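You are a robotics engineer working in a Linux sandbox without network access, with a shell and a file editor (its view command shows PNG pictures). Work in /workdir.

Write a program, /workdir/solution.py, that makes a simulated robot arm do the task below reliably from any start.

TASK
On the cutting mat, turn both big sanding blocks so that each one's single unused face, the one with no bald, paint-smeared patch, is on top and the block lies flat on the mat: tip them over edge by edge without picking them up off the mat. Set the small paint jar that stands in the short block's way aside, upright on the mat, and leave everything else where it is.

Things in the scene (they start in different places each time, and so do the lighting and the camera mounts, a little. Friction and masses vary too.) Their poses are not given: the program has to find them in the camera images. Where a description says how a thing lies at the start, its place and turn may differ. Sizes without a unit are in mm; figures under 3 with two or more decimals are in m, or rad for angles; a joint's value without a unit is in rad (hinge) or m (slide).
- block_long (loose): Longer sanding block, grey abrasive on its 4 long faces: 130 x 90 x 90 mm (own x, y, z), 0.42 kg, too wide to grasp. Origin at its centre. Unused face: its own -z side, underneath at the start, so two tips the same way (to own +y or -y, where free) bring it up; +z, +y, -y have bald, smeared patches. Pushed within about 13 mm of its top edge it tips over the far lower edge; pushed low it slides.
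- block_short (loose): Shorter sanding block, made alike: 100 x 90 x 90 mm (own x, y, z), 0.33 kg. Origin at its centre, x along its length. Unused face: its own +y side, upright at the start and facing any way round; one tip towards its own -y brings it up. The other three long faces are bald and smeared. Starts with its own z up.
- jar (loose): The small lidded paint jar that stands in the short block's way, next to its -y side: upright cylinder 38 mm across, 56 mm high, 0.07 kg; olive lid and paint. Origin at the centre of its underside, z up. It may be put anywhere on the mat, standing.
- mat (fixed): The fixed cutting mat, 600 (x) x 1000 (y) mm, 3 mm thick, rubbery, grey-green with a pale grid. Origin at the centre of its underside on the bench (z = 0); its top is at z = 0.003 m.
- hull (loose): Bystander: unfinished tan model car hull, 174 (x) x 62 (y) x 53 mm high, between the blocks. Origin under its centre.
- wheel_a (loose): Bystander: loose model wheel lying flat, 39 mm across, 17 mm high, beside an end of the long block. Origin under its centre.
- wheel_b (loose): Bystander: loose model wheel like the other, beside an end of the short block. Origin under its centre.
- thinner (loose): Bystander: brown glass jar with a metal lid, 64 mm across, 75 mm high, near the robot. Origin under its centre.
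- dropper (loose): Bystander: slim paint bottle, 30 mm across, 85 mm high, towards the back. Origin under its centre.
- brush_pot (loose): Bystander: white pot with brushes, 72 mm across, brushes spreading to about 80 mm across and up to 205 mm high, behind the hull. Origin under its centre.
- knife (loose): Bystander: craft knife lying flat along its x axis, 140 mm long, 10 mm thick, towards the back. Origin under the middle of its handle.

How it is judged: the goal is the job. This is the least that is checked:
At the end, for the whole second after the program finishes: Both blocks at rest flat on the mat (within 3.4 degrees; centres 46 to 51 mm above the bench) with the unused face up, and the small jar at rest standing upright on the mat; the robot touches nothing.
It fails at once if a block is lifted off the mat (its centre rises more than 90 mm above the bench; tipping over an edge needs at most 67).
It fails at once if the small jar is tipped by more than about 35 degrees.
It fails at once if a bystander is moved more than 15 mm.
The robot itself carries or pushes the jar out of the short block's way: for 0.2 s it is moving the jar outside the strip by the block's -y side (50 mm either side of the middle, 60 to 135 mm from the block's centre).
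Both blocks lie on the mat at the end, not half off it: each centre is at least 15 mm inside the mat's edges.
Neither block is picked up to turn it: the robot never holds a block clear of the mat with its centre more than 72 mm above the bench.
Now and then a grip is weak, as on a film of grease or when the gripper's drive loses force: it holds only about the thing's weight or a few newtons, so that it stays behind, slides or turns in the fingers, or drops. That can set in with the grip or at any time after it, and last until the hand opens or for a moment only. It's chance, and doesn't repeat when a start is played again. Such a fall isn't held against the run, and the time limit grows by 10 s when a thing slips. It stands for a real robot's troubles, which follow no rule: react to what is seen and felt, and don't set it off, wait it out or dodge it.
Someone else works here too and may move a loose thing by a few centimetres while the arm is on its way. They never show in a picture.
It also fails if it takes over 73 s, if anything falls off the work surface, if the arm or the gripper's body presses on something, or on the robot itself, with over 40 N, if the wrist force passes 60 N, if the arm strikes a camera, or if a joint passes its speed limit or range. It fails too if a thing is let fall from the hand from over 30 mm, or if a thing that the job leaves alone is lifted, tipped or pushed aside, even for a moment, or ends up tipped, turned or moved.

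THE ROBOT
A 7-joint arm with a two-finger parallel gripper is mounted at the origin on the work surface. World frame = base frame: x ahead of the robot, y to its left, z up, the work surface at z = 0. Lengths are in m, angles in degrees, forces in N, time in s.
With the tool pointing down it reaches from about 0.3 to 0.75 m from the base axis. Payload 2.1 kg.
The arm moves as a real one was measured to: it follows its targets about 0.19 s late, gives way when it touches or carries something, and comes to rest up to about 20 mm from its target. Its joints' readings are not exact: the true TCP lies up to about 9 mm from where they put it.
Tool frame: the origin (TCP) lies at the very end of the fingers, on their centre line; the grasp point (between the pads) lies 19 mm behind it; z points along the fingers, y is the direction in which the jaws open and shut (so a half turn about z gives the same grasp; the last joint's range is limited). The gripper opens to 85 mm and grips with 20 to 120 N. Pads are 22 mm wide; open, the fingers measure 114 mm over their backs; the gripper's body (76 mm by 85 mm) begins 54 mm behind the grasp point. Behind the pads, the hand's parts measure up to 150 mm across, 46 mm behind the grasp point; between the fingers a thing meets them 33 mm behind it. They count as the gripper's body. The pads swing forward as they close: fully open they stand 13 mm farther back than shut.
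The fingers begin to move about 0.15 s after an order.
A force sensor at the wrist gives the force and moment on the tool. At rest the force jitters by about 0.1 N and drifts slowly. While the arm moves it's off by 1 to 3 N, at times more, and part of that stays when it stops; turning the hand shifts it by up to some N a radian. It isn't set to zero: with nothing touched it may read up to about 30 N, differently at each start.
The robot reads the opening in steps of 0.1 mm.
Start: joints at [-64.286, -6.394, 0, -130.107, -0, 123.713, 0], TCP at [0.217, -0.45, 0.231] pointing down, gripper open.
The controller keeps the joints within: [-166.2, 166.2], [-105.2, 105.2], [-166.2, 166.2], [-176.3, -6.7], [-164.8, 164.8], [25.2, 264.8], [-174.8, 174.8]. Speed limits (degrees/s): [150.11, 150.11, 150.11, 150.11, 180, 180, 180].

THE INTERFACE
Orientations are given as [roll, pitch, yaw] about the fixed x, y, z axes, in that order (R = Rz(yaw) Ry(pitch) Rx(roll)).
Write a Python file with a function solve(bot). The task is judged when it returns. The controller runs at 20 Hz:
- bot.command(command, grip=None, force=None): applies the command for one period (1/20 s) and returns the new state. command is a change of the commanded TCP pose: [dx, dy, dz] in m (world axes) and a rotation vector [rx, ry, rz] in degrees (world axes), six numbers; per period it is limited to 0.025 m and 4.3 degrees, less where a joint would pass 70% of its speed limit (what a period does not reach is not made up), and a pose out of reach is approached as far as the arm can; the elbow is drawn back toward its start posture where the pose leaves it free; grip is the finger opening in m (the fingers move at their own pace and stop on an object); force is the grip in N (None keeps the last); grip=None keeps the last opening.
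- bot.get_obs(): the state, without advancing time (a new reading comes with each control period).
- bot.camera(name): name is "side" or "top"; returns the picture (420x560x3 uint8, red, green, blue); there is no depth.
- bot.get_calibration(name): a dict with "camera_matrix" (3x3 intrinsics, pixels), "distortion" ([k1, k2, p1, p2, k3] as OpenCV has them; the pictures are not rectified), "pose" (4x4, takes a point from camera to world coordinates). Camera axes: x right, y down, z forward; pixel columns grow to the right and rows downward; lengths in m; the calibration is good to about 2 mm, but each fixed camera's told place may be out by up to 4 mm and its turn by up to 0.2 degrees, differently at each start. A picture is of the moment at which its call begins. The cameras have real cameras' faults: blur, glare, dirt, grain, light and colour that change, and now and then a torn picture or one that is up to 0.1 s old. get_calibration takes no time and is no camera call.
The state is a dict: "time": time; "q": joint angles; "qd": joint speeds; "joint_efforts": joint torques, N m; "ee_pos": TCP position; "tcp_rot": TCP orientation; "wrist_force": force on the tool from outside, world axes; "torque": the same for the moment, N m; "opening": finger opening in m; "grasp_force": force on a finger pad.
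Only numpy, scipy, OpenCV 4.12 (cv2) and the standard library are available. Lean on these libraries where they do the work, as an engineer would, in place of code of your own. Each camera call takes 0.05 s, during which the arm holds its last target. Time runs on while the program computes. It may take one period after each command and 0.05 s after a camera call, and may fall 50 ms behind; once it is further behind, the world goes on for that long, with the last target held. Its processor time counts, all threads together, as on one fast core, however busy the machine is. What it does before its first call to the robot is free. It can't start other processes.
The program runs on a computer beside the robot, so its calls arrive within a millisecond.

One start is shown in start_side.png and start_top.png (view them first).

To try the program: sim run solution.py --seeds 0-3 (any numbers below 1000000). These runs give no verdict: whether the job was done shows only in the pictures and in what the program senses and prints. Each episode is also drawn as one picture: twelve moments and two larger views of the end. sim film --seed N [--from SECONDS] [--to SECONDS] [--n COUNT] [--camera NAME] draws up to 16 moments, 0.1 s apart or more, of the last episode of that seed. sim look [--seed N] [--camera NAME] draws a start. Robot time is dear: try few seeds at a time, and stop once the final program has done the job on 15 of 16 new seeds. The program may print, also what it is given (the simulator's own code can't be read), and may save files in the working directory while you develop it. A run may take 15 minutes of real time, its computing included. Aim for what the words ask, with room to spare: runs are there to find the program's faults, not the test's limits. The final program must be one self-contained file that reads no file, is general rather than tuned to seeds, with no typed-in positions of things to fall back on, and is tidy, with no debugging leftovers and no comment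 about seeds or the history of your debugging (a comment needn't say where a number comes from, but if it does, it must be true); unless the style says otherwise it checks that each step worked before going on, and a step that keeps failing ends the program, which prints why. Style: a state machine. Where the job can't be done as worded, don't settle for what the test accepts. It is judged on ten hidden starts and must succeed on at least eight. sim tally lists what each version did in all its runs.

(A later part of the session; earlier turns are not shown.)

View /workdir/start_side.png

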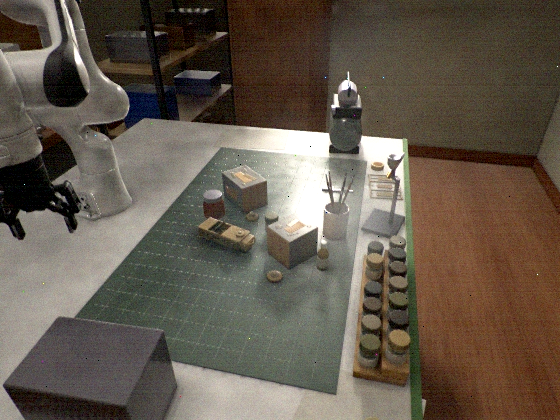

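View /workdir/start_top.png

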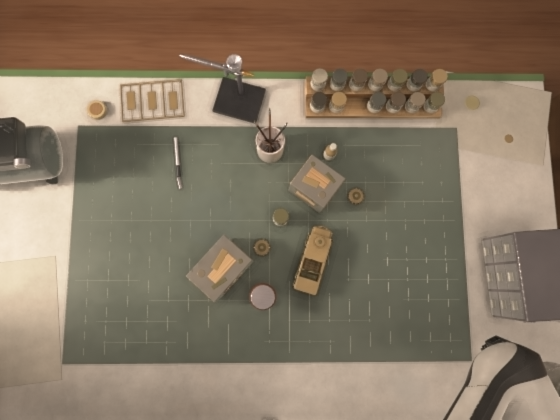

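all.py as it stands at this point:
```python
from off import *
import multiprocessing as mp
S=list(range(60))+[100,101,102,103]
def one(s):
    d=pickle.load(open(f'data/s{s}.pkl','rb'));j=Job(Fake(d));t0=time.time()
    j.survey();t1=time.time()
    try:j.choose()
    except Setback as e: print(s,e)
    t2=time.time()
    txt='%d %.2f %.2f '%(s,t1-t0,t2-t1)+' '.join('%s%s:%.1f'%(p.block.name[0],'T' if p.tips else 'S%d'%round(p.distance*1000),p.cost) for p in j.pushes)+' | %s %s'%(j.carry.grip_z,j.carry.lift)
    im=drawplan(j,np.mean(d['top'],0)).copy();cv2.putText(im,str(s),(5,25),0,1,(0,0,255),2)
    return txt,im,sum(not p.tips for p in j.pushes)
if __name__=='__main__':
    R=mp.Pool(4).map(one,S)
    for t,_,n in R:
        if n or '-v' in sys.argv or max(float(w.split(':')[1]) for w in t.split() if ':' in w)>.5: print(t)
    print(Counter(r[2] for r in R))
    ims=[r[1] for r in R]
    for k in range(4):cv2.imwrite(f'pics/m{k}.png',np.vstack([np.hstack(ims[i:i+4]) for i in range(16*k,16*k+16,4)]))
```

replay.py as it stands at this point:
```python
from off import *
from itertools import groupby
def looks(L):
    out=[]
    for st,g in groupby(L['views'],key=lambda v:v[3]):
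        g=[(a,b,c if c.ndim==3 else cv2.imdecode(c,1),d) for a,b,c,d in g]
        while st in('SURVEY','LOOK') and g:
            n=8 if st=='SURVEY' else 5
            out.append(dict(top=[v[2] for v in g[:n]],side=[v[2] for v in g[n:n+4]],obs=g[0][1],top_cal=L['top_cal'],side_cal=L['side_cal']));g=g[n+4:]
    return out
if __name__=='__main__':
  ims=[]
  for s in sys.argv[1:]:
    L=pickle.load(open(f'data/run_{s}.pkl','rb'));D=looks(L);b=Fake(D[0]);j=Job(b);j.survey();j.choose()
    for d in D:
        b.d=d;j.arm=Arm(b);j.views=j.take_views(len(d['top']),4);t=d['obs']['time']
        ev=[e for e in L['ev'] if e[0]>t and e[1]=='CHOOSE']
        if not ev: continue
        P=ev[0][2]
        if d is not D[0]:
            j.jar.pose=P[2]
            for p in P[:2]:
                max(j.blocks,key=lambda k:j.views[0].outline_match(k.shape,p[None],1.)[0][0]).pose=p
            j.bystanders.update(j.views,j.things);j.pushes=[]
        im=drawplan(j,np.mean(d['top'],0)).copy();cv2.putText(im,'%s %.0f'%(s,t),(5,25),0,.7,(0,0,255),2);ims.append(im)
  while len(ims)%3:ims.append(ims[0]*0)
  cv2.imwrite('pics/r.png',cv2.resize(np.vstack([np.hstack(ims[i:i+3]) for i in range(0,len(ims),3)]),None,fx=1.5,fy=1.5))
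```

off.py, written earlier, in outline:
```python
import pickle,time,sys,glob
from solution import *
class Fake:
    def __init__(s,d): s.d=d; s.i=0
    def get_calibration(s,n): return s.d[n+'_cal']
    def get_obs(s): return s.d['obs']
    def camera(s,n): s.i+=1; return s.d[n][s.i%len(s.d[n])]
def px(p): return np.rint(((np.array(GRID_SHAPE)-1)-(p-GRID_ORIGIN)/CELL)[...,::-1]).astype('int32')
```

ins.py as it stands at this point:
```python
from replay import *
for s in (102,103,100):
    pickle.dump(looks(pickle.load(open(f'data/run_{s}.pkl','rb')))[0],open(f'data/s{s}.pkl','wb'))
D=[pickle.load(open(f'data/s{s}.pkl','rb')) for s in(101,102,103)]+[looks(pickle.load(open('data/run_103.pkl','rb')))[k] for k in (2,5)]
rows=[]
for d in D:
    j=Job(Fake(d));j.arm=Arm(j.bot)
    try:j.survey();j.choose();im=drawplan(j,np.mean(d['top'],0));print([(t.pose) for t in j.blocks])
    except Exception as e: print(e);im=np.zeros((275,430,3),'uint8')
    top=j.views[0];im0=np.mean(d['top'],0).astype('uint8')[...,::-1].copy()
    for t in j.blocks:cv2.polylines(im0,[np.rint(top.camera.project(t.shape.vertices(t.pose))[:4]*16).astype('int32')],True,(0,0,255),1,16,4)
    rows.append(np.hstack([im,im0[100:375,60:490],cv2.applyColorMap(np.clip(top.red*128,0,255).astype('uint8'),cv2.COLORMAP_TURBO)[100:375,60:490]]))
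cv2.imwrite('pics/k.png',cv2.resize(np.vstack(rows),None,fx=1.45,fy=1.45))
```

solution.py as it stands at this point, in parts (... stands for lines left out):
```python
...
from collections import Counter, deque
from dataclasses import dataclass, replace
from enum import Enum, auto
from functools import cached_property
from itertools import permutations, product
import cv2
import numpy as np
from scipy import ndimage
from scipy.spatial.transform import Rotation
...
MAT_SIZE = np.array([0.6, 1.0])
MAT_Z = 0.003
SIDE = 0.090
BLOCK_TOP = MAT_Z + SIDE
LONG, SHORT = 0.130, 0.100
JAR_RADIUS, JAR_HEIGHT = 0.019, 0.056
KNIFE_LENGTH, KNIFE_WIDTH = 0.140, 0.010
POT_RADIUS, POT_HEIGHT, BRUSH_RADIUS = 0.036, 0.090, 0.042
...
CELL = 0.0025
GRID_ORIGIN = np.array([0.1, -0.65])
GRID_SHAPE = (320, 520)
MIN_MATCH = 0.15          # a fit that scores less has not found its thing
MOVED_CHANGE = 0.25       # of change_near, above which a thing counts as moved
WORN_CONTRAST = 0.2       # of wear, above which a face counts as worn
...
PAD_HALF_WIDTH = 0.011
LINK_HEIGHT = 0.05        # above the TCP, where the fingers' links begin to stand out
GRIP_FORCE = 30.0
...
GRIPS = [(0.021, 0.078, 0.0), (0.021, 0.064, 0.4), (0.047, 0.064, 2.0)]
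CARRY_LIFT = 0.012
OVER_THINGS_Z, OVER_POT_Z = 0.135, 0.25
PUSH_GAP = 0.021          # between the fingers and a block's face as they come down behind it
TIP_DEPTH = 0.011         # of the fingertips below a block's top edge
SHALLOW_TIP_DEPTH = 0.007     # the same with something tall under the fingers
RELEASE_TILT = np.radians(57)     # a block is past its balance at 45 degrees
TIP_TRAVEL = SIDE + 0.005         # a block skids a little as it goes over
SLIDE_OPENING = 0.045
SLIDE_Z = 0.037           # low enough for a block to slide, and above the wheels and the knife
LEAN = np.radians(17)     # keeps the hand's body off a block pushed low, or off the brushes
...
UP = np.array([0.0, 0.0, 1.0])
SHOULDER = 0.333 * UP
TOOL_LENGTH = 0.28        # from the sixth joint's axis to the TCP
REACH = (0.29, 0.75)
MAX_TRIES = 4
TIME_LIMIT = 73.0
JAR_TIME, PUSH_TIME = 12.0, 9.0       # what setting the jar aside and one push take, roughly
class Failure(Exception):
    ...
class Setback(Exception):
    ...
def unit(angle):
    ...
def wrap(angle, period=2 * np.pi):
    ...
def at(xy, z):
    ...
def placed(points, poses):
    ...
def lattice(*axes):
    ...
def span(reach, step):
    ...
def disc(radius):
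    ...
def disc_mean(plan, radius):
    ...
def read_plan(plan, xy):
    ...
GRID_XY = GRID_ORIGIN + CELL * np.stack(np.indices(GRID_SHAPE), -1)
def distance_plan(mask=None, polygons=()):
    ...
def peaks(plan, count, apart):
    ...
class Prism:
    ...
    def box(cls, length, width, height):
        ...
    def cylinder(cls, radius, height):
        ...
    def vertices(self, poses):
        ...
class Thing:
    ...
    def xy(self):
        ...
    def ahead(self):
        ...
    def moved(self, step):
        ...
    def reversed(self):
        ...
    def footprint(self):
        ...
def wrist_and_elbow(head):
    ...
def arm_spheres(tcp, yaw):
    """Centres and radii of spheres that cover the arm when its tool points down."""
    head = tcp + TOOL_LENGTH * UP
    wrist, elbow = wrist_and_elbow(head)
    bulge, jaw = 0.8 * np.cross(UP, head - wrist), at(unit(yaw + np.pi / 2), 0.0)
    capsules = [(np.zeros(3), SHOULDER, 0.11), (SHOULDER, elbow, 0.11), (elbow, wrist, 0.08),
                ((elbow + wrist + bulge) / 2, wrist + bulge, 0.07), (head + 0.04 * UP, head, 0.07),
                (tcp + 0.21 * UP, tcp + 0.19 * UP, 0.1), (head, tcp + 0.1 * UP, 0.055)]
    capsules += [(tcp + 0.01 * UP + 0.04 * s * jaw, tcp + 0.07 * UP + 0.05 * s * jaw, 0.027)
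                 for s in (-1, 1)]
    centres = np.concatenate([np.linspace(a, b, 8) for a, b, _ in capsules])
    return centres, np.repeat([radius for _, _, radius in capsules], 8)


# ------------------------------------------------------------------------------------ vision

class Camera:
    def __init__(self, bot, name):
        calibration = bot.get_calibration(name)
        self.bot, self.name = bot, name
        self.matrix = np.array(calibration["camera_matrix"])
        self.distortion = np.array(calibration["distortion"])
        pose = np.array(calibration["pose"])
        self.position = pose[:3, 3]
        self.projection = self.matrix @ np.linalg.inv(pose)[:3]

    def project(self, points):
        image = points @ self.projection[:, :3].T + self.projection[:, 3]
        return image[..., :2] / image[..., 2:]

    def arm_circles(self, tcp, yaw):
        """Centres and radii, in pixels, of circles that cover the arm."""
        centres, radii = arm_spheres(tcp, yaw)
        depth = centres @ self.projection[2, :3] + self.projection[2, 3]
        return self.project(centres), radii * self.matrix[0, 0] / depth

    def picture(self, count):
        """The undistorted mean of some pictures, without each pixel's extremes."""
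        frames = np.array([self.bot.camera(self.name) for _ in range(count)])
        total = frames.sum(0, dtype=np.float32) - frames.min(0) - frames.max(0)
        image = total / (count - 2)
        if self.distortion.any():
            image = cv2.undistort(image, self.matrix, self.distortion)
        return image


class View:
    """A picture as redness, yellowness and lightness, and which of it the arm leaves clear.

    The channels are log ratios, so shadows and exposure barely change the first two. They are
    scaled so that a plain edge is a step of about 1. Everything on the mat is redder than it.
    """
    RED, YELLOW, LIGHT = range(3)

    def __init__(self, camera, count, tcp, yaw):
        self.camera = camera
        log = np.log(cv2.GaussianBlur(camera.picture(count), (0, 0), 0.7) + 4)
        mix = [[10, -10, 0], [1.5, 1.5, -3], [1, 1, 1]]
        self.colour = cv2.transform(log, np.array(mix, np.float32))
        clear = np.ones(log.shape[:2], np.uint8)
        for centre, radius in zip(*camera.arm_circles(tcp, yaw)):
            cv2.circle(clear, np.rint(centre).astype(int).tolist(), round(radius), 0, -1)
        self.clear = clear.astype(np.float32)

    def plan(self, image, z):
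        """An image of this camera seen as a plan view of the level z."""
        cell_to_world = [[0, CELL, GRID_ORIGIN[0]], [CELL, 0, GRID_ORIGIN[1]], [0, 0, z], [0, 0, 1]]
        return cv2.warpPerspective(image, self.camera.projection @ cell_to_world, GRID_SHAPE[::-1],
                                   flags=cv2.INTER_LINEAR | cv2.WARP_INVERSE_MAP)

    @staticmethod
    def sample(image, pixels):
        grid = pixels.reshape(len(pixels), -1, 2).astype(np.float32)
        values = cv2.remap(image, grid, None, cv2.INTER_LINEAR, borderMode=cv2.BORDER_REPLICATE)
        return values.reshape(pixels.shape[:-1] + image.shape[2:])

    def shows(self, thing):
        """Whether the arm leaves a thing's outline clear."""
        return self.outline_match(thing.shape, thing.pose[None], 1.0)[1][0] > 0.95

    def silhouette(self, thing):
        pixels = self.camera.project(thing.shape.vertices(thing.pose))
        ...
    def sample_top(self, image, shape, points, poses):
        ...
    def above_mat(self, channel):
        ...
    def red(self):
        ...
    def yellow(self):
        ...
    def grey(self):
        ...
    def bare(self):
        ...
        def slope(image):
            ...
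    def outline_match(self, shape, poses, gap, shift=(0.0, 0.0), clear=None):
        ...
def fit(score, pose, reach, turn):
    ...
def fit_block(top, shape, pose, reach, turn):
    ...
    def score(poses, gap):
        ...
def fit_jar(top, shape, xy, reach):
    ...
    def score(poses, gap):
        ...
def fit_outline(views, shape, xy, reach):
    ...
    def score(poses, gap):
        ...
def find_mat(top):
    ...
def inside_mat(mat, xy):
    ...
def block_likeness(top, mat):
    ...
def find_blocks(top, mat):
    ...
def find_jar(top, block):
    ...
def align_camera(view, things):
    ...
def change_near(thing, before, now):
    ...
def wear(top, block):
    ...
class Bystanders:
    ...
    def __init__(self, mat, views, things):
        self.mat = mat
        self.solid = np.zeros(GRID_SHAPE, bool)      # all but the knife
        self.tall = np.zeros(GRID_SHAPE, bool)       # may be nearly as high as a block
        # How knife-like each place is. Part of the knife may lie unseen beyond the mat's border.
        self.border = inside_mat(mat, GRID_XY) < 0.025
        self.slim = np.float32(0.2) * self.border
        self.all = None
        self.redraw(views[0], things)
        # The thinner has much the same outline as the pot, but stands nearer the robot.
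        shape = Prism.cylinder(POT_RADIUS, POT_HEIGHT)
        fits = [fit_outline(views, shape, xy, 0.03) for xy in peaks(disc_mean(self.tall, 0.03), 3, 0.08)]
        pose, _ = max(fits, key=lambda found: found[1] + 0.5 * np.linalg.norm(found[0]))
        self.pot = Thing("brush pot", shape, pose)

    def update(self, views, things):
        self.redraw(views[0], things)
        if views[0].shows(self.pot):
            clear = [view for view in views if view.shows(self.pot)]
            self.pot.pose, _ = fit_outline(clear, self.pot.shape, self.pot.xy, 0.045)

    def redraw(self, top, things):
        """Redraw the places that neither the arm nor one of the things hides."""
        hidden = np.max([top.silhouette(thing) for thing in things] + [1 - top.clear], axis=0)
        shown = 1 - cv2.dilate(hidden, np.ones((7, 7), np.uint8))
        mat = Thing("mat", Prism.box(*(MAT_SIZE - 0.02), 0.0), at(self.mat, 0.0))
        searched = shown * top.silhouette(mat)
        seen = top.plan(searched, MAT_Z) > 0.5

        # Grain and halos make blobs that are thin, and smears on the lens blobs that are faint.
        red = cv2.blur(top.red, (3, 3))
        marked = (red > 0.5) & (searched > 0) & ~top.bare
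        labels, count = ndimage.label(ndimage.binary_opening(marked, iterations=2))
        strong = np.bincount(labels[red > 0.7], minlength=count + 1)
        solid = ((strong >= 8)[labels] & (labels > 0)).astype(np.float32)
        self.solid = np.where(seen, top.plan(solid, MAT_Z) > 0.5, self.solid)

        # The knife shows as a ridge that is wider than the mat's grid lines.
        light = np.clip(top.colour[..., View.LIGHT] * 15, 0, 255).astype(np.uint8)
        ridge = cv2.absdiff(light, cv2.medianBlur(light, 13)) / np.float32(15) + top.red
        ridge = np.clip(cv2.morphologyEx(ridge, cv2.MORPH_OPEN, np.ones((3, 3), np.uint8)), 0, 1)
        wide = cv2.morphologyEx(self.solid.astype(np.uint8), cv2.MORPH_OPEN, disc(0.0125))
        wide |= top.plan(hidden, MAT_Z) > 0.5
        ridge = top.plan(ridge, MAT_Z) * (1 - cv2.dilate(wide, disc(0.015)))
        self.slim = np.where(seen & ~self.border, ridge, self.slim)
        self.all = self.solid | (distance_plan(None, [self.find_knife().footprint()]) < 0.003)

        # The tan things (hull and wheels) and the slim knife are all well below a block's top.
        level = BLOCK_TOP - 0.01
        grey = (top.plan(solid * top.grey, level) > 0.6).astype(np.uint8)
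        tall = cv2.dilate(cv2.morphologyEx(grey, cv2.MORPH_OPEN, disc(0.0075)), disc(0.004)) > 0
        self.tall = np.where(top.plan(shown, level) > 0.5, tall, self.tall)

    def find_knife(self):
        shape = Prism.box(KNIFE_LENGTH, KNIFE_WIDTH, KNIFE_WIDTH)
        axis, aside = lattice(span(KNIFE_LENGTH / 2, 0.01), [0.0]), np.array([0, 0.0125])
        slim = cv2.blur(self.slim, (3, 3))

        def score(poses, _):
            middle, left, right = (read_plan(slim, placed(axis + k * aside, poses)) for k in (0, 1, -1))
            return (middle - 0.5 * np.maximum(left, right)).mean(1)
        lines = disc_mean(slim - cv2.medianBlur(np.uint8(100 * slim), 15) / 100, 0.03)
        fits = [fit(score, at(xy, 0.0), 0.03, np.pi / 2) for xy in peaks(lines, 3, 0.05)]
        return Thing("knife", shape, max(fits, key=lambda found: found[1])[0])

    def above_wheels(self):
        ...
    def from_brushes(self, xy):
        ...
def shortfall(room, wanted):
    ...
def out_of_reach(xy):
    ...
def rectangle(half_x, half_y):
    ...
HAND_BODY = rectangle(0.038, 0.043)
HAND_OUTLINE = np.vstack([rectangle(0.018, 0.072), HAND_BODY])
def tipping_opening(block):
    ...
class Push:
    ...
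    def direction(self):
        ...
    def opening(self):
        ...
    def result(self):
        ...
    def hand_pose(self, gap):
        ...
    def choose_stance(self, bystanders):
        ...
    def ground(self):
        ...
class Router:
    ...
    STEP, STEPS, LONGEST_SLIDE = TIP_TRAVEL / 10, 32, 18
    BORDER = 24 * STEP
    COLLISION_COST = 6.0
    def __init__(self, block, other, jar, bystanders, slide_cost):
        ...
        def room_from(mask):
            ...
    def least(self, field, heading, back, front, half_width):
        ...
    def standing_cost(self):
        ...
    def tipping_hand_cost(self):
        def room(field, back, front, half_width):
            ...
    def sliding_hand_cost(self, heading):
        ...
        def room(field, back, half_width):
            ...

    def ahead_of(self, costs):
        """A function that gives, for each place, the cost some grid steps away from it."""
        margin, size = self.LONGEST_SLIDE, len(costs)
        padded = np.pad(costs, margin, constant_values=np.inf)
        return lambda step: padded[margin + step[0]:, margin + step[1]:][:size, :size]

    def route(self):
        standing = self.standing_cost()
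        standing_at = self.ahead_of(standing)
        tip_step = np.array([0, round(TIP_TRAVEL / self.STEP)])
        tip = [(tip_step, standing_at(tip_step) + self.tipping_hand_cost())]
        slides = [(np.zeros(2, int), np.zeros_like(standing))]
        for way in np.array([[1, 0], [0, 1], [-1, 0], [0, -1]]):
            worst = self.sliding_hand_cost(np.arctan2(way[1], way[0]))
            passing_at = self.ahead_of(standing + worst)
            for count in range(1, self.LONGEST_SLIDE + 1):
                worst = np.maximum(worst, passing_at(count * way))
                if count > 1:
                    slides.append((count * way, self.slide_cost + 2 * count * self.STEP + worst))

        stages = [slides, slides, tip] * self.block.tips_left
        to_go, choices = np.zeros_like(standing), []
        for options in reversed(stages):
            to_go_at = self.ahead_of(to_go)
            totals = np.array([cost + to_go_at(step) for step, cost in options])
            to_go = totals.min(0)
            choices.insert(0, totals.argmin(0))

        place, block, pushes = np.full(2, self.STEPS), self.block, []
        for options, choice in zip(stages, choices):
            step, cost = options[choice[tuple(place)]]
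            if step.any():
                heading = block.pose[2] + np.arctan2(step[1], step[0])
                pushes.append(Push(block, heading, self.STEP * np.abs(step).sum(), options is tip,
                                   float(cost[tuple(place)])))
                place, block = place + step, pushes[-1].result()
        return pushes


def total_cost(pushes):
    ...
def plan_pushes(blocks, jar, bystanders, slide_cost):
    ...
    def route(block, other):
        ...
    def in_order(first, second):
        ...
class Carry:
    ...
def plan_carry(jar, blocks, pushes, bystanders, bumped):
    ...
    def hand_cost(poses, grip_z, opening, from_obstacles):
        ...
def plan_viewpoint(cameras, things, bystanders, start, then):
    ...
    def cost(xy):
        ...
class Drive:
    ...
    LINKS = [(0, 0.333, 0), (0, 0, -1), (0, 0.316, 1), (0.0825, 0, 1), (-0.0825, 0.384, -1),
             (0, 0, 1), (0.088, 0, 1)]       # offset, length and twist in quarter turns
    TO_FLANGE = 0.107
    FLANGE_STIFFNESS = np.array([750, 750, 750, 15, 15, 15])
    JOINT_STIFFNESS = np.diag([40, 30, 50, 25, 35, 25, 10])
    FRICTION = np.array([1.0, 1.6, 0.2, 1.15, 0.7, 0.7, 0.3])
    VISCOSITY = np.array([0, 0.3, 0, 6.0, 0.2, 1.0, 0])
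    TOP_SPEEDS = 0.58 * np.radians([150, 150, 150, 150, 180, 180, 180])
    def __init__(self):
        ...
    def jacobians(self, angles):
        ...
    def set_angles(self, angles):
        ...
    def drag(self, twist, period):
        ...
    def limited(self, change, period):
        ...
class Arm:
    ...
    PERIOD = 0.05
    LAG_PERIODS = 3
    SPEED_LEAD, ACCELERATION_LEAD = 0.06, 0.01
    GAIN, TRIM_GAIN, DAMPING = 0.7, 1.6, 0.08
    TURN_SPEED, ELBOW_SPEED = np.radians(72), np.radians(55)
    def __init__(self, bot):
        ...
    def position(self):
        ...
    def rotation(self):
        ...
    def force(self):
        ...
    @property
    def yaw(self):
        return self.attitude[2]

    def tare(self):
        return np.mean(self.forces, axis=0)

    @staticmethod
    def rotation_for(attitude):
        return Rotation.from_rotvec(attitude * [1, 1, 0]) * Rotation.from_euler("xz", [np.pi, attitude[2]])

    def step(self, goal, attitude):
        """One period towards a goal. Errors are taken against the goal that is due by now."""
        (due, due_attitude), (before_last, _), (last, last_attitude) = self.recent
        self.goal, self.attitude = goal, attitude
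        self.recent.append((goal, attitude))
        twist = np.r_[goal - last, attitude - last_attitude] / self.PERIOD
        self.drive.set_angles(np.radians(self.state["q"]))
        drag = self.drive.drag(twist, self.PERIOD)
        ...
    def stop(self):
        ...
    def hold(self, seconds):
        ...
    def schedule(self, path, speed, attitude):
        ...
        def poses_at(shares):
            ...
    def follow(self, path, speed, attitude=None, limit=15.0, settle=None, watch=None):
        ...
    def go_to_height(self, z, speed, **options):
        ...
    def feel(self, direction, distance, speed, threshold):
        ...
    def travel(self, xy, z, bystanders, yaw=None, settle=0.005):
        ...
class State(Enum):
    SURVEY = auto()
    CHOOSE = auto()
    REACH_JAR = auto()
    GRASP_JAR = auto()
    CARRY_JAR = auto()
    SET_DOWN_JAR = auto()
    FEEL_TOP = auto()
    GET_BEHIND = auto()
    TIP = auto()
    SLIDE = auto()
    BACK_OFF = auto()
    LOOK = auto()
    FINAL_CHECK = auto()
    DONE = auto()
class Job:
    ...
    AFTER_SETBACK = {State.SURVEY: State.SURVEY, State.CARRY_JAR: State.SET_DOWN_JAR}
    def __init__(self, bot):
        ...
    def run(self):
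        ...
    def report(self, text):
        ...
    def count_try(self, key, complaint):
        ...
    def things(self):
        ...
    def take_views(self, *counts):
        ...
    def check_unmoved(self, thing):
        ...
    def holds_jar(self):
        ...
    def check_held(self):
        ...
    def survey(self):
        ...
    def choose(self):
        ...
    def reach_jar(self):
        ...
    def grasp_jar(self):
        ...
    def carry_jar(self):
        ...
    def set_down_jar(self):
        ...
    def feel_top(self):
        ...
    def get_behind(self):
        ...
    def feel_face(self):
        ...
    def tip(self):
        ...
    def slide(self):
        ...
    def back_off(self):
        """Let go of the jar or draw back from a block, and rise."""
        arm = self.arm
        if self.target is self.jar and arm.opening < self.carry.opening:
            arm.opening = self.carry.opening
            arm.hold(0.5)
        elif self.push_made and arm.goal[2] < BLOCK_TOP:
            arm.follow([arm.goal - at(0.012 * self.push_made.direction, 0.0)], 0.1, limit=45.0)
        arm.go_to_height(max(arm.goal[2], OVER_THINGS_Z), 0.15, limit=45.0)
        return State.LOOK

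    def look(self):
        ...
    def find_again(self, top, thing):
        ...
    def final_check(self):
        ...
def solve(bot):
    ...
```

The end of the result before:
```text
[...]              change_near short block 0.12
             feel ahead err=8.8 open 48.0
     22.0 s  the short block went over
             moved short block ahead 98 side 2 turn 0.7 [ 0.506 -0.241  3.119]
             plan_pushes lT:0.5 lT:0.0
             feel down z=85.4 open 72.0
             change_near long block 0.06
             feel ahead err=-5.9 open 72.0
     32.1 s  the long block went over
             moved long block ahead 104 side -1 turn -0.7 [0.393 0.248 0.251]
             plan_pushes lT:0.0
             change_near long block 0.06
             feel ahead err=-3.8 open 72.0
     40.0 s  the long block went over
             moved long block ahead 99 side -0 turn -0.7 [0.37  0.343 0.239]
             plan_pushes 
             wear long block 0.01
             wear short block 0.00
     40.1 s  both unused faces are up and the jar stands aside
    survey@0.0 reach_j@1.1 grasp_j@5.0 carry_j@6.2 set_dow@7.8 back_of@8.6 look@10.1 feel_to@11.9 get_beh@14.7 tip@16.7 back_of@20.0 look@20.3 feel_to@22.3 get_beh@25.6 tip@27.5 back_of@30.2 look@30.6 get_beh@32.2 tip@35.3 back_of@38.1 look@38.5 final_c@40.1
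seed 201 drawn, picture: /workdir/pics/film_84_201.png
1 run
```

```bash
cd /workdir && python3 - <<'E'
exec(open('ed.py').read())
rep('''    def route(self):
''','''    @staticmethod
    def after_tip(costs):
        """The costs to expect when a tip may end a grid step short of its place or beyond it."""
        return ndimage.correlate1d(costs, [0.15, 0.6, 0.25], axis=1, mode="nearest")

    def route(self):
''')
rep("standing_at = self.ahead_of(standing)\n","landing_at = self.ahead_of(self.after_tip(standing))\n")
rep("standing_at(tip_step)","landing_at(tip_step)")
rep("to_go_at = self.ahead_of(to_go)","to_go_at = self.ahead_of(self.after_tip(to_go) if options is tip else to_go)")
rep("OVER_THINGS_Z), 0.15, limit=45.0)","OVER_THINGS_Z), 0.2, limit=45.0)")
save()
E
python3 all.py
```

View /workdir/pics/m1.png

```text
5 1.30 0.75 sS28:1.1 sT:0.0 lT:0.0 lT:0.0 | 0.021 0.012
10 1.35 0.83 sT:0.0 lS76:2.2 lT:0.5 lS95:2.2 lT:0.5 | 0.021 0.012
18 1.29 0.72 sS19:1.1 sT:0.0 lS66:1.2 lT:0.1 lT:0.0 | 0.021 0.012
19 1.31 0.84 sS19:2.7 sT:2.4 lT:0.0 lT:0.2 | 0.021 0.012
20 1.29 0.67 sT:0.5 lS85:1.2 lT:0.5 lS85:1.2 lT:0.5 | 0.021 0.012
21 1.36 0.79 sT:0.0 lT:0.0 lS66:1.2 lT:0.0 | 0.021 0.012
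24 1.28 0.72 sT:0.0 lS28:1.1 lT:0.0 lT:0.0 | 0.021 0.012
30 1.17 0.85 sT:1.0 lT:0.0 lT:0.0 | 0.021 0.012
32 1.16 0.72 sT:0.0 lT:0.0 lS66:1.3 lT:0.0 | 0.021 0.012
38 1.34 0.78 sT:0.0 lT:0.0 lS38:1.1 lT:0.0 | 0.021 0.012
40 1.23 0.88 sT:0.0 lS28:2.3 lT:0.5 lT:0.2 | 0.021 0.025
43 1.32 0.71 sT:0.0 lT:0.0 lS57:1.1 lT:0.0 | 0.021 0.012
44 1.28 0.74 sT:0.0 lT:0.0 lT:0.6 | 0.021 0.012
49 1.18 0.52 sT:0.0 lS57:1.1 lT:0.0 lT:0.0 | 0.021 0.012
51 1.29 0.76 sT:1.5 lT:0.0 lT:0.0 | 0.021 0.012
57 1.25 0.75 sT:0.0 lS38:1.1 lT:0.0 lT:0.0 | 0.021 0.012
58 1.28 0.79 sS28:1.1 sT:0.0 lT:0.0 lT:0.0 | 0.021 0.012
101 1.29 0.84 sT:0.0 lS19:2.3 lS124:2.6 lT:0.7 lS95:1.3 lT:0.7 | 0.021 0.012
102 1.29 0.69 sT:0.0 lS66:1.1 lT:0.0 lT:0.0 | 0.021 0.012
103 1.25 0.66 sT:0.0 lT:0.0 lS28:1.2 lT:0.0 | 0.021 0.012
Counter({0: 47, 1: 13, 2: 3, 3: 1})
```

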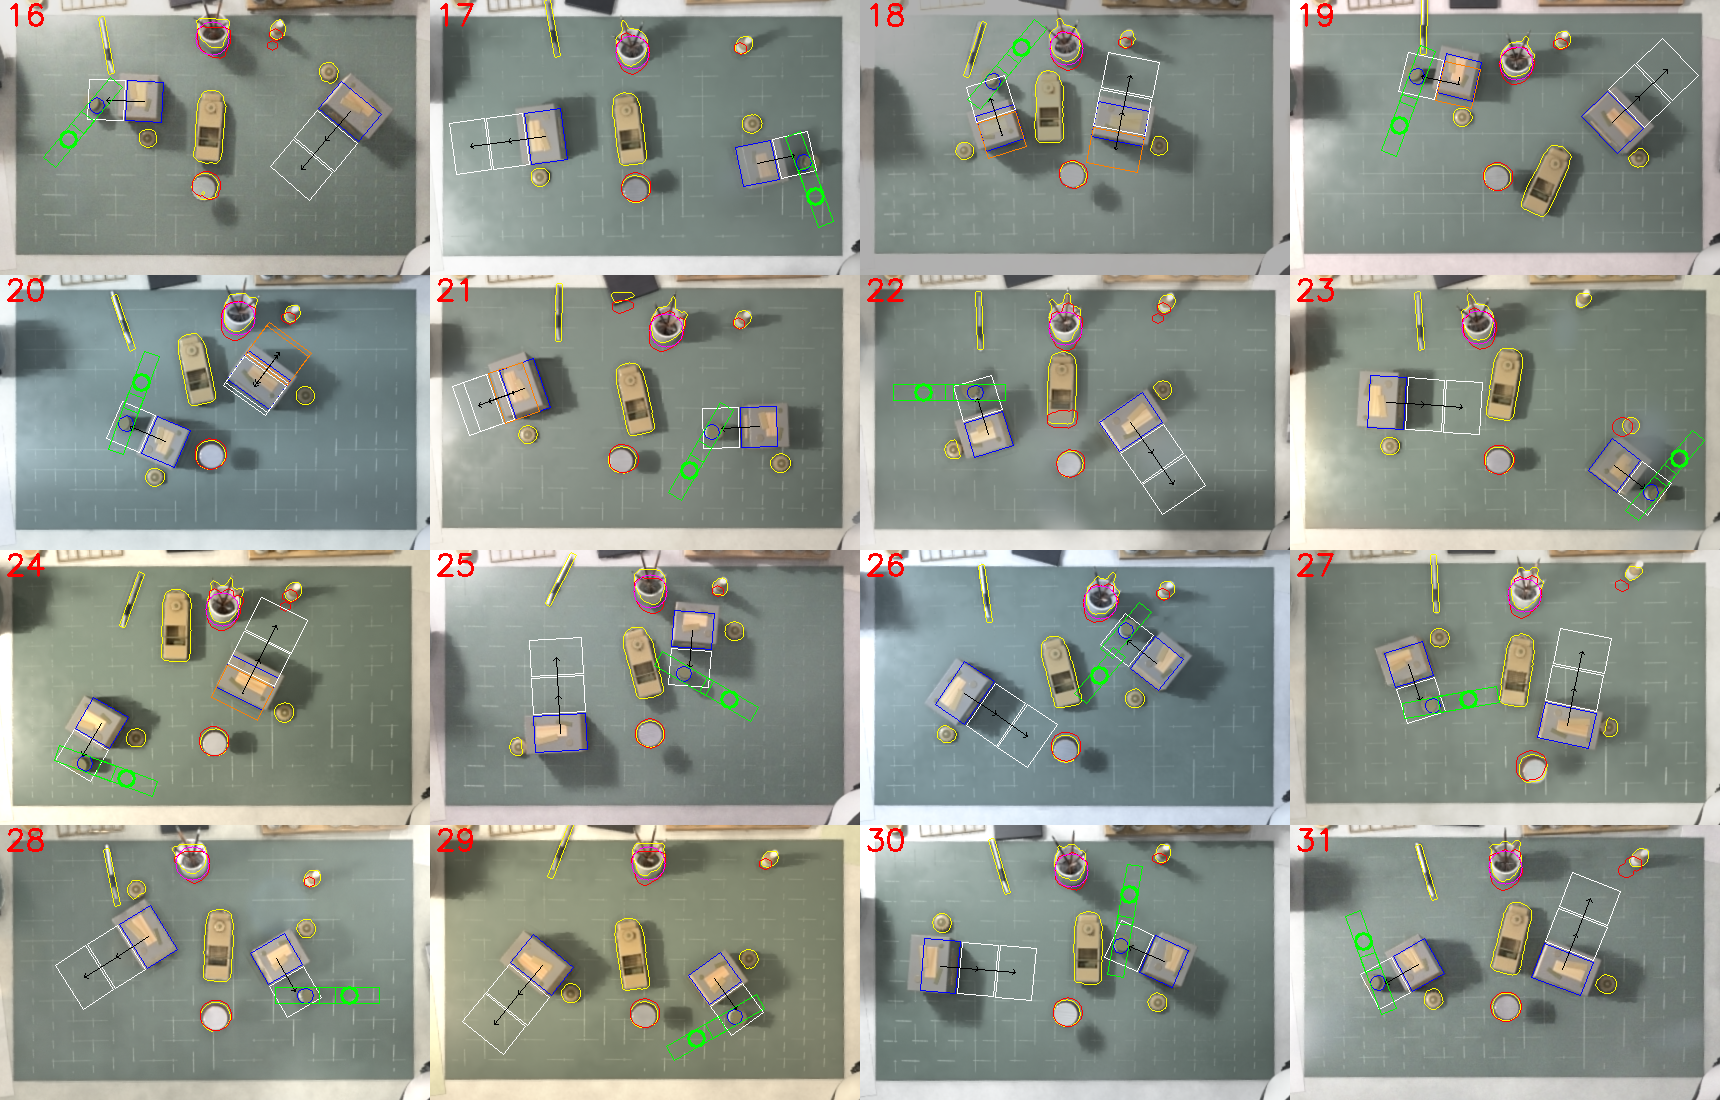

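```bash
cd /workdir && cat > leak.py <<'E'
from replay import *
import multiprocessing as mp
def stat(s,top,things,mat):
    hidden = np.max([top.silhouette(thing) for thing in things] + [1 - top.clear], axis=0)
    shown = 1 - cv2.dilate(hidden, np.ones((7, 7), np.uint8))
    searched = shown * top.silhouette(Thing("mat", Prism.box(*(MAT_SIZE - 0.02), 0.0), at(mat, 0.0)))
    red = cv2.blur(top.red, (3, 3));m=(red>.5)&(searched>0)
    lab,n=ndimage.label(ndimage.binary_opening(m,iterations=2));out=[]
    new=ndimage.binary_opening(m&~top.bare,iterations=2)
    for k in range(1,n+1):
        b=lab==k
        if (red[b]>.7).sum()>=8 and new[b].mean()<.95: out.append((s,int(b.sum()),round(new[b].mean(),2),np.argwhere(b).mean(0).astype(int).tolist()))
    return out
def one(s):
    if s>=0:
        j=Job(Fake(pickle.load(open(f'data/s{s}.pkl','rb'))));j.survey();return stat(s,j.views[0],j.things,j.bystanders.mat)
    L=pickle.load(open(f'data/run_{-s}.pkl','rb'));D=looks(L);b=Fake(D[0]);j=Job(b);j.survey();o=[]
    for d in D[1:]:
        b.d=d;j.arm=Arm(b);v=j.take_views(len(d['top']),4);t=d['obs']['time']
        ev=[e for e in L['ev'] if e[0]>t and e[1]=='CHOOSE']
        if not ev: continue
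        P=ev[0][2];j.jar.pose=P[2]
        for p in P[:2]: max(j.blocks,key=lambda k:v[0].outline_match(k.shape,p[None],1.)[0][0]).pose=p
        o+=stat((s,round(t)),v[0],j.things,j.bystanders.mat)
    return o
if __name__=='__main__':
    for r in sum(mp.Pool(4).map(one,list(range(60))+[-k for k in (1,2,8,11,18,19,20,25,34,40,100,102,200,201)]),[]):print(r)
E
python3 leak.py
```

```text
(4, 36, np.float64(0.0), [134, 102])
(38, 894, np.float64(0.47), [137, 297])
((-8, 12), 396, np.float64(0.94), [262, 350])
```

```bash
cd /workdir && python3 - <<'E'
exec(open('ed.py').read())
rep('''        hidden = np.max([top.silhouette(thing) for thing in things] + [1 - top.clear], axis=0)
''','''        by_arm = cv2.dilate(1 - top.clear, np.ones((21, 21), np.uint8))
        hidden = np.max([top.silhouette(thing) for thing in things] + [by_arm], axis=0)
''')
rep('''        self.all = None
''','')
rep('''        self.pot = Thing("brush pot", shape, pose)
''','''        self.pot = Thing("brush pot", shape, pose)
        self.all = self.merged()
''')
rep('''self.pot.xy, 0.045)
''','''self.pot.xy, 0.045)
        self.all = self.merged()

    def merged(self):
        outlines = [self.find_knife().footprint(), self.pot.footprint()]
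        return self.solid | (distance_plan(None, outlines) < 0.003)
''')
rep('''        self.all = self.solid | (distance_plan(None, [self.find_knife().footprint()]) < 0.003)
''','')
save()
E
python3 all.py
```

View /workdir/pics/m2.png

View /workdir/pics/m0.png

```text
5 1.07 0.59 sS28:1.1 sT:0.0 lT:0.0 lT:0.0 | 0.021 0.012
10 1.31 0.82 sT:0.0 lS76:2.2 lT:0.5 lS95:2.2 lT:0.5 | 0.021 0.012
18 1.37 0.79 sS19:1.1 sT:0.0 lS66:1.2 lT:0.1 lT:0.0 | 0.021 0.012
19 1.37 0.85 sS19:2.7 sT:2.4 lT:0.0 lT:0.2 | 0.021 0.012
20 1.27 0.84 sT:0.5 lS85:1.2 lT:0.5 lS85:1.2 lT:0.5 | 0.021 0.012
21 1.45 0.79 sT:0.0 lT:0.0 lS66:1.2 lT:0.0 | 0.021 0.012
24 0.99 0.73 sT:0.0 lS28:1.1 lT:0.0 lT:0.0 | 0.021 0.012
30 1.32 0.84 sT:1.0 lT:0.0 lT:0.0 | 0.021 0.012
32 0.98 0.81 sT:0.0 lT:0.0 lS66:1.3 lT:0.0 | 0.021 0.012
38 1.38 0.54 sT:0.0 lT:0.0 lS38:1.1 lT:0.0 | 0.021 0.012
40 1.25 0.81 sT:0.0 lS28:2.3 lT:0.5 lT:0.2 | 0.021 0.025
43 1.26 0.68 sT:0.0 lT:0.0 lS57:1.1 lT:0.0 | 0.021 0.012
44 1.26 0.74 sT:0.0 lT:0.0 lT:0.6 | 0.021 0.012
49 1.27 0.71 sT:0.0 lS57:1.1 lT:0.0 lT:0.0 | 0.021 0.012
51 1.23 0.75 sT:1.5 lT:0.0 lT:0.0 | 0.021 0.012
57 1.25 0.76 sT:0.0 lS38:1.1 lT:0.0 lT:0.0 | 0.021 0.012
58 1.30 0.63 sS28:1.1 sT:0.0 lT:0.0 lT:0.0 | 0.021 0.012
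101 1.33 0.87 sT:0.0 lS19:2.3 lS124:2.6 lT:0.7 lS95:1.3 lT:0.7 | 0.021 0.012
102 1.30 0.70 sT:0.0 lS66:1.1 lT:0.0 lT:0.0 | 0.021 0.012
103 1.38 0.73 sT:0.0 lT:0.0 lS28:1.2 lT:0.0 | 0.021 0.012
Counter({0: 47, 1: 13, 2: 3, 3: 1})
```

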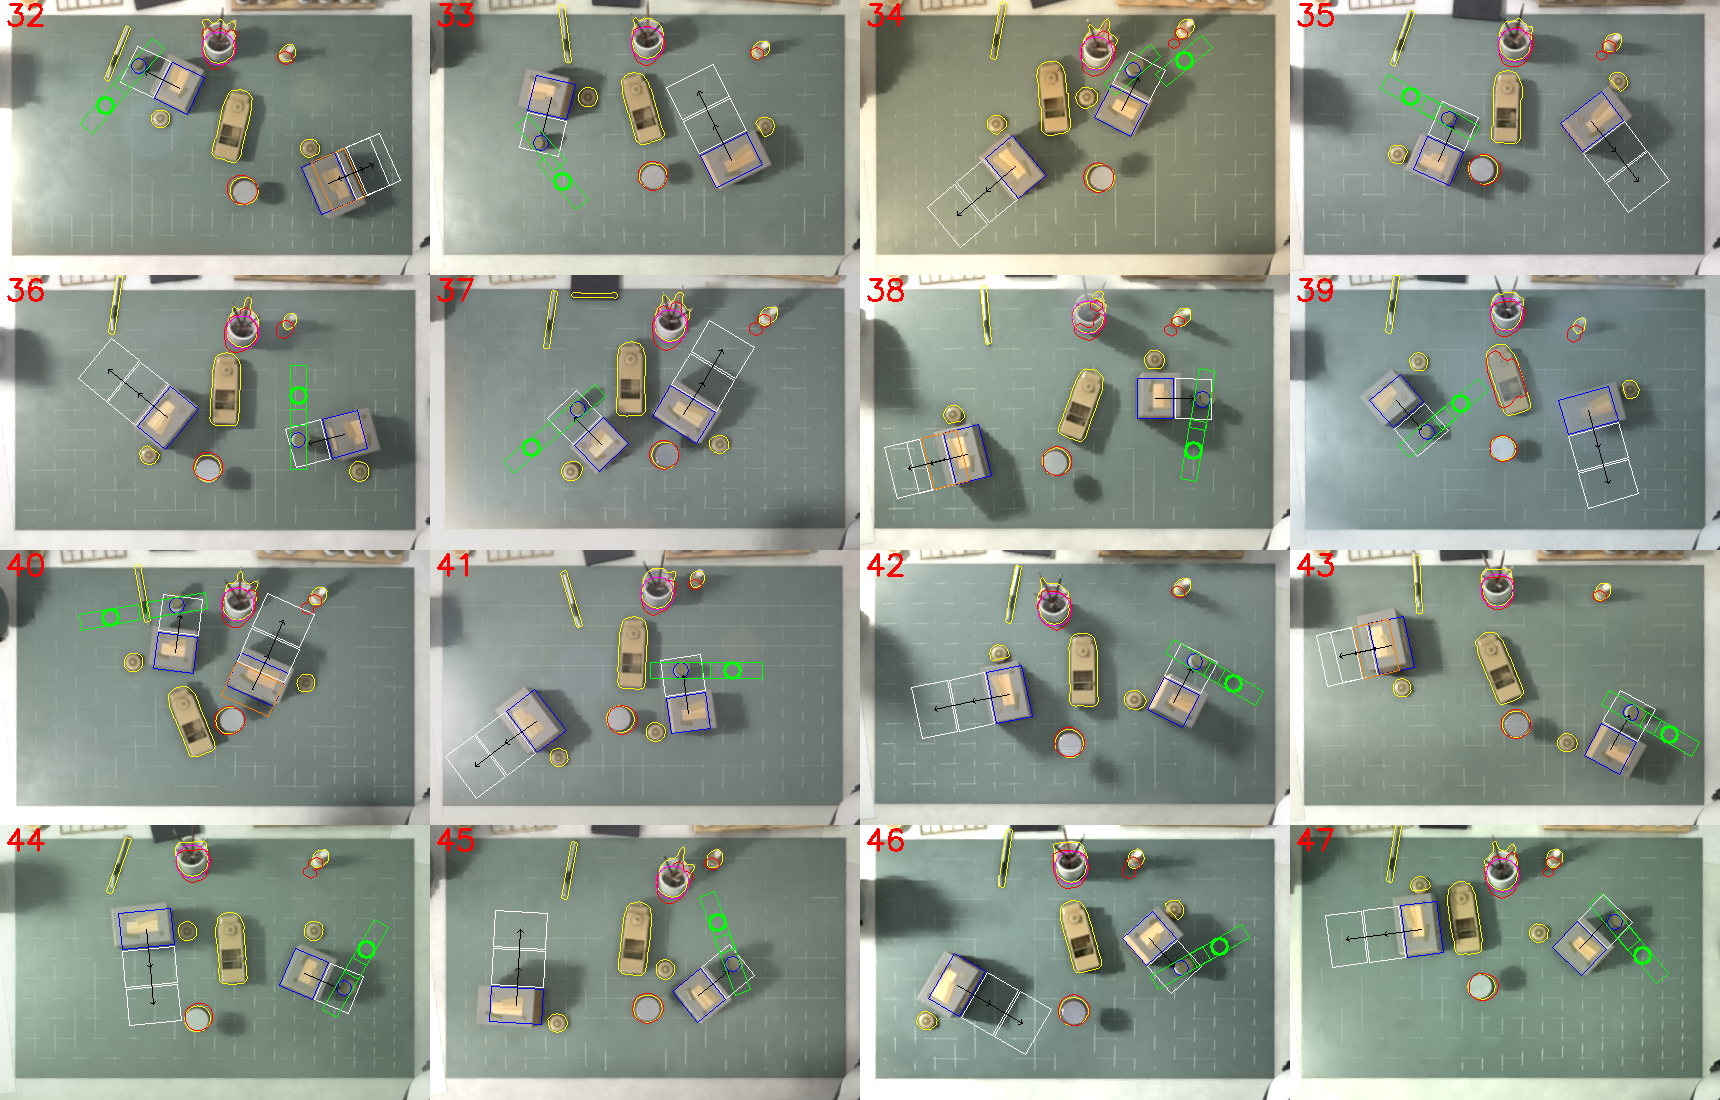

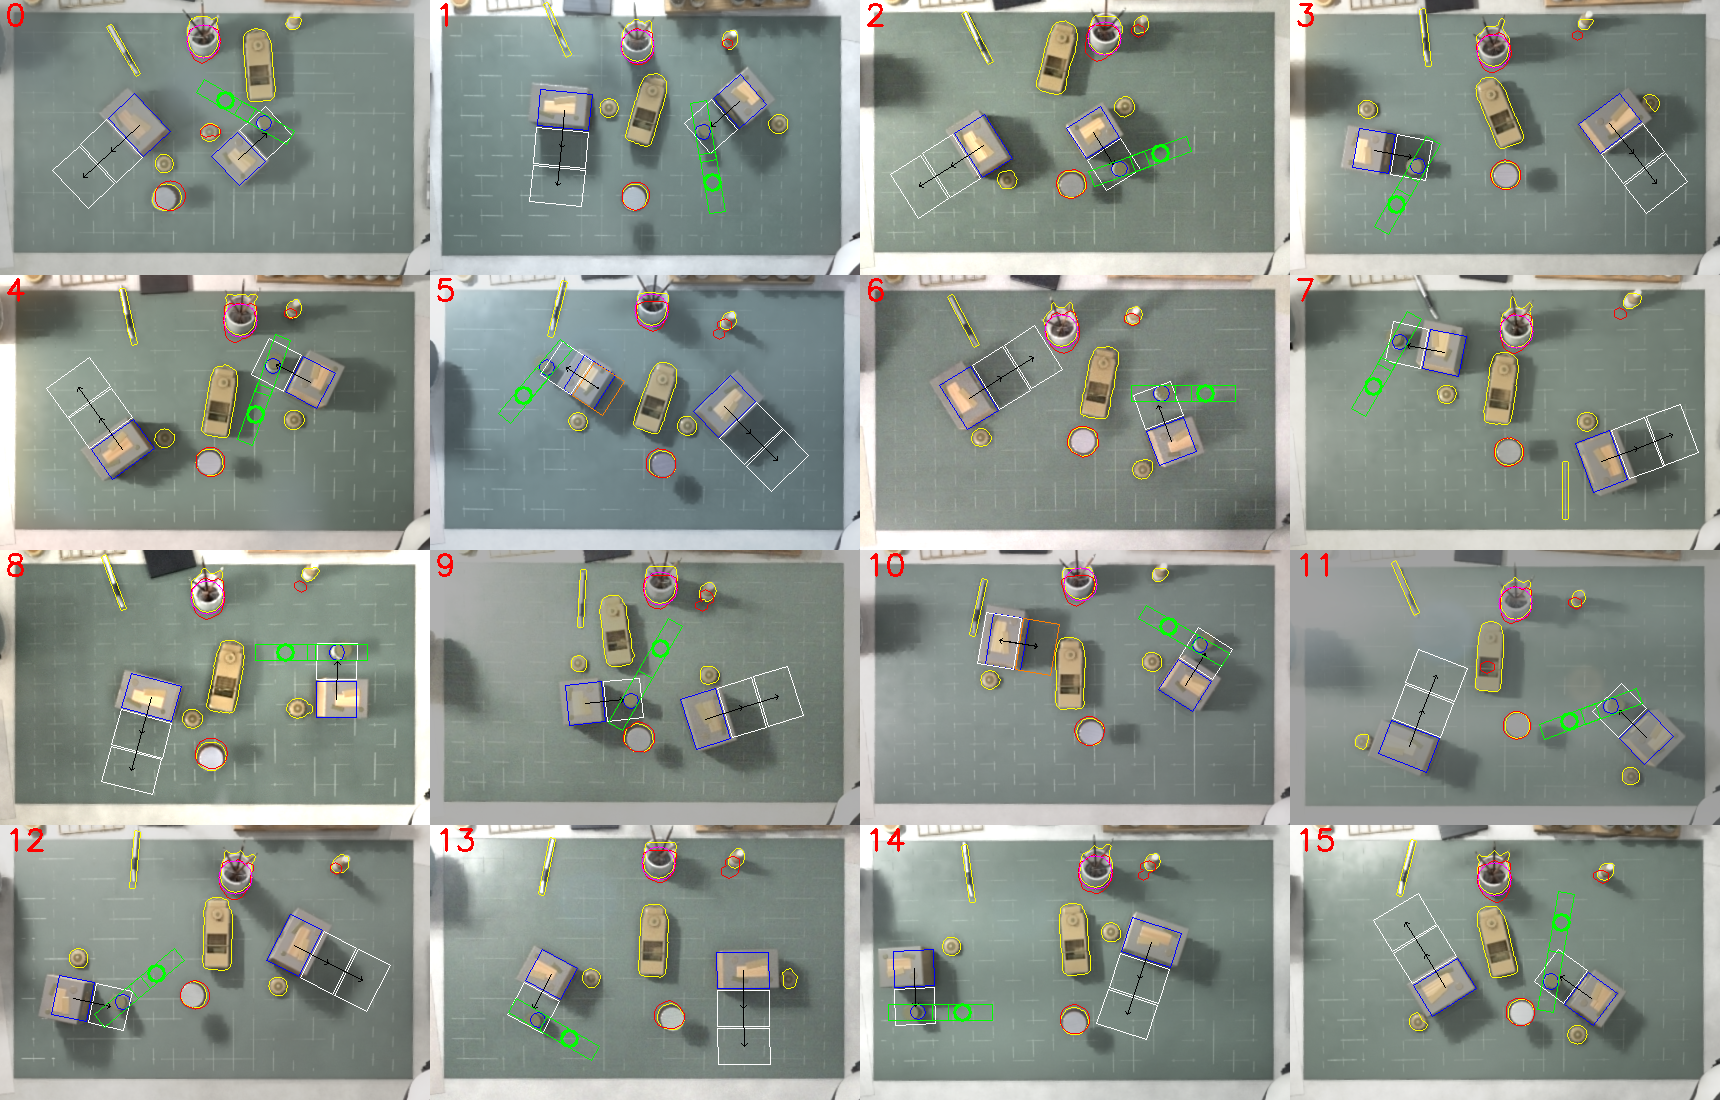

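```bash
cd /workdir && cat > kn.py <<'E'
from off import *
import multiprocessing as mp
S=list(range(60))+[100,101,102,103]
def one(s):
    d=pickle.load(open(f'data/s{s}.pkl','rb'));j=Job(Fake(d));j.survey()
    k=j.bystanders.find_knife();img=np.mean(d['top'],0)
    im=j.views[0].plan(np.clip(img*130./np.median(img[130:350,90:450]),0,255).astype('uint8'),MAT_Z)[::-1,::-1,::-1].copy()
    cv2.polylines(im,[px(placed(k.shape.corners*[1,2.5],k.pose))],True,(0,255,255))
    im=im[5:135,90:260].copy();cv2.putText(im,str(s),(5,125),0,.6,(0,0,255),2);return im
if __name__=='__main__':
    R=mp.Pool(4).map(one,S)
    cv2.imwrite('pics/k.png',cv2.resize(np.vstack([np.hstack(R[i:i+8]) for i in range(0,64,8)]),None,fx=1.4,fy=1.4))
E
python3 - <<'E'
exec(open('ed.py').read())
between('''        light = np.clip(top.colour[..., View.LIGHT] * 15''','''        ridge = np.clip(cv2.morph''','''        levels = np.clip(np.dstack([15 * top.colour[..., View.LIGHT], 15 * top.red + 50]), 0, 255).astype(np.uint8)
        ridge = sum(cv2.absdiff(level, cv2.medianBlur(level, 13)) / np.float32(15) for level in cv2.split(levels))
''')
rep('''        wide |= top.plan(hidden, MAT_Z) > 0.5
''','')
rep('''        fits = [fit(score, at(xy, 0.0), 0.03, np.pi / 2) for xy in peaks(lines, 3, 0.05)]''','''        at_back = GRID_XY[..., 0] > self.mat[0] + MAT_SIZE[0] / 6
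        fits = [fit(score, at(xy, 0.0), 0.03, np.pi / 2) for xy in peaks(lines * at_back, 3, 0.05)]''')
save()
E
python3 kn.py
```

View /workdir/pics/k.png

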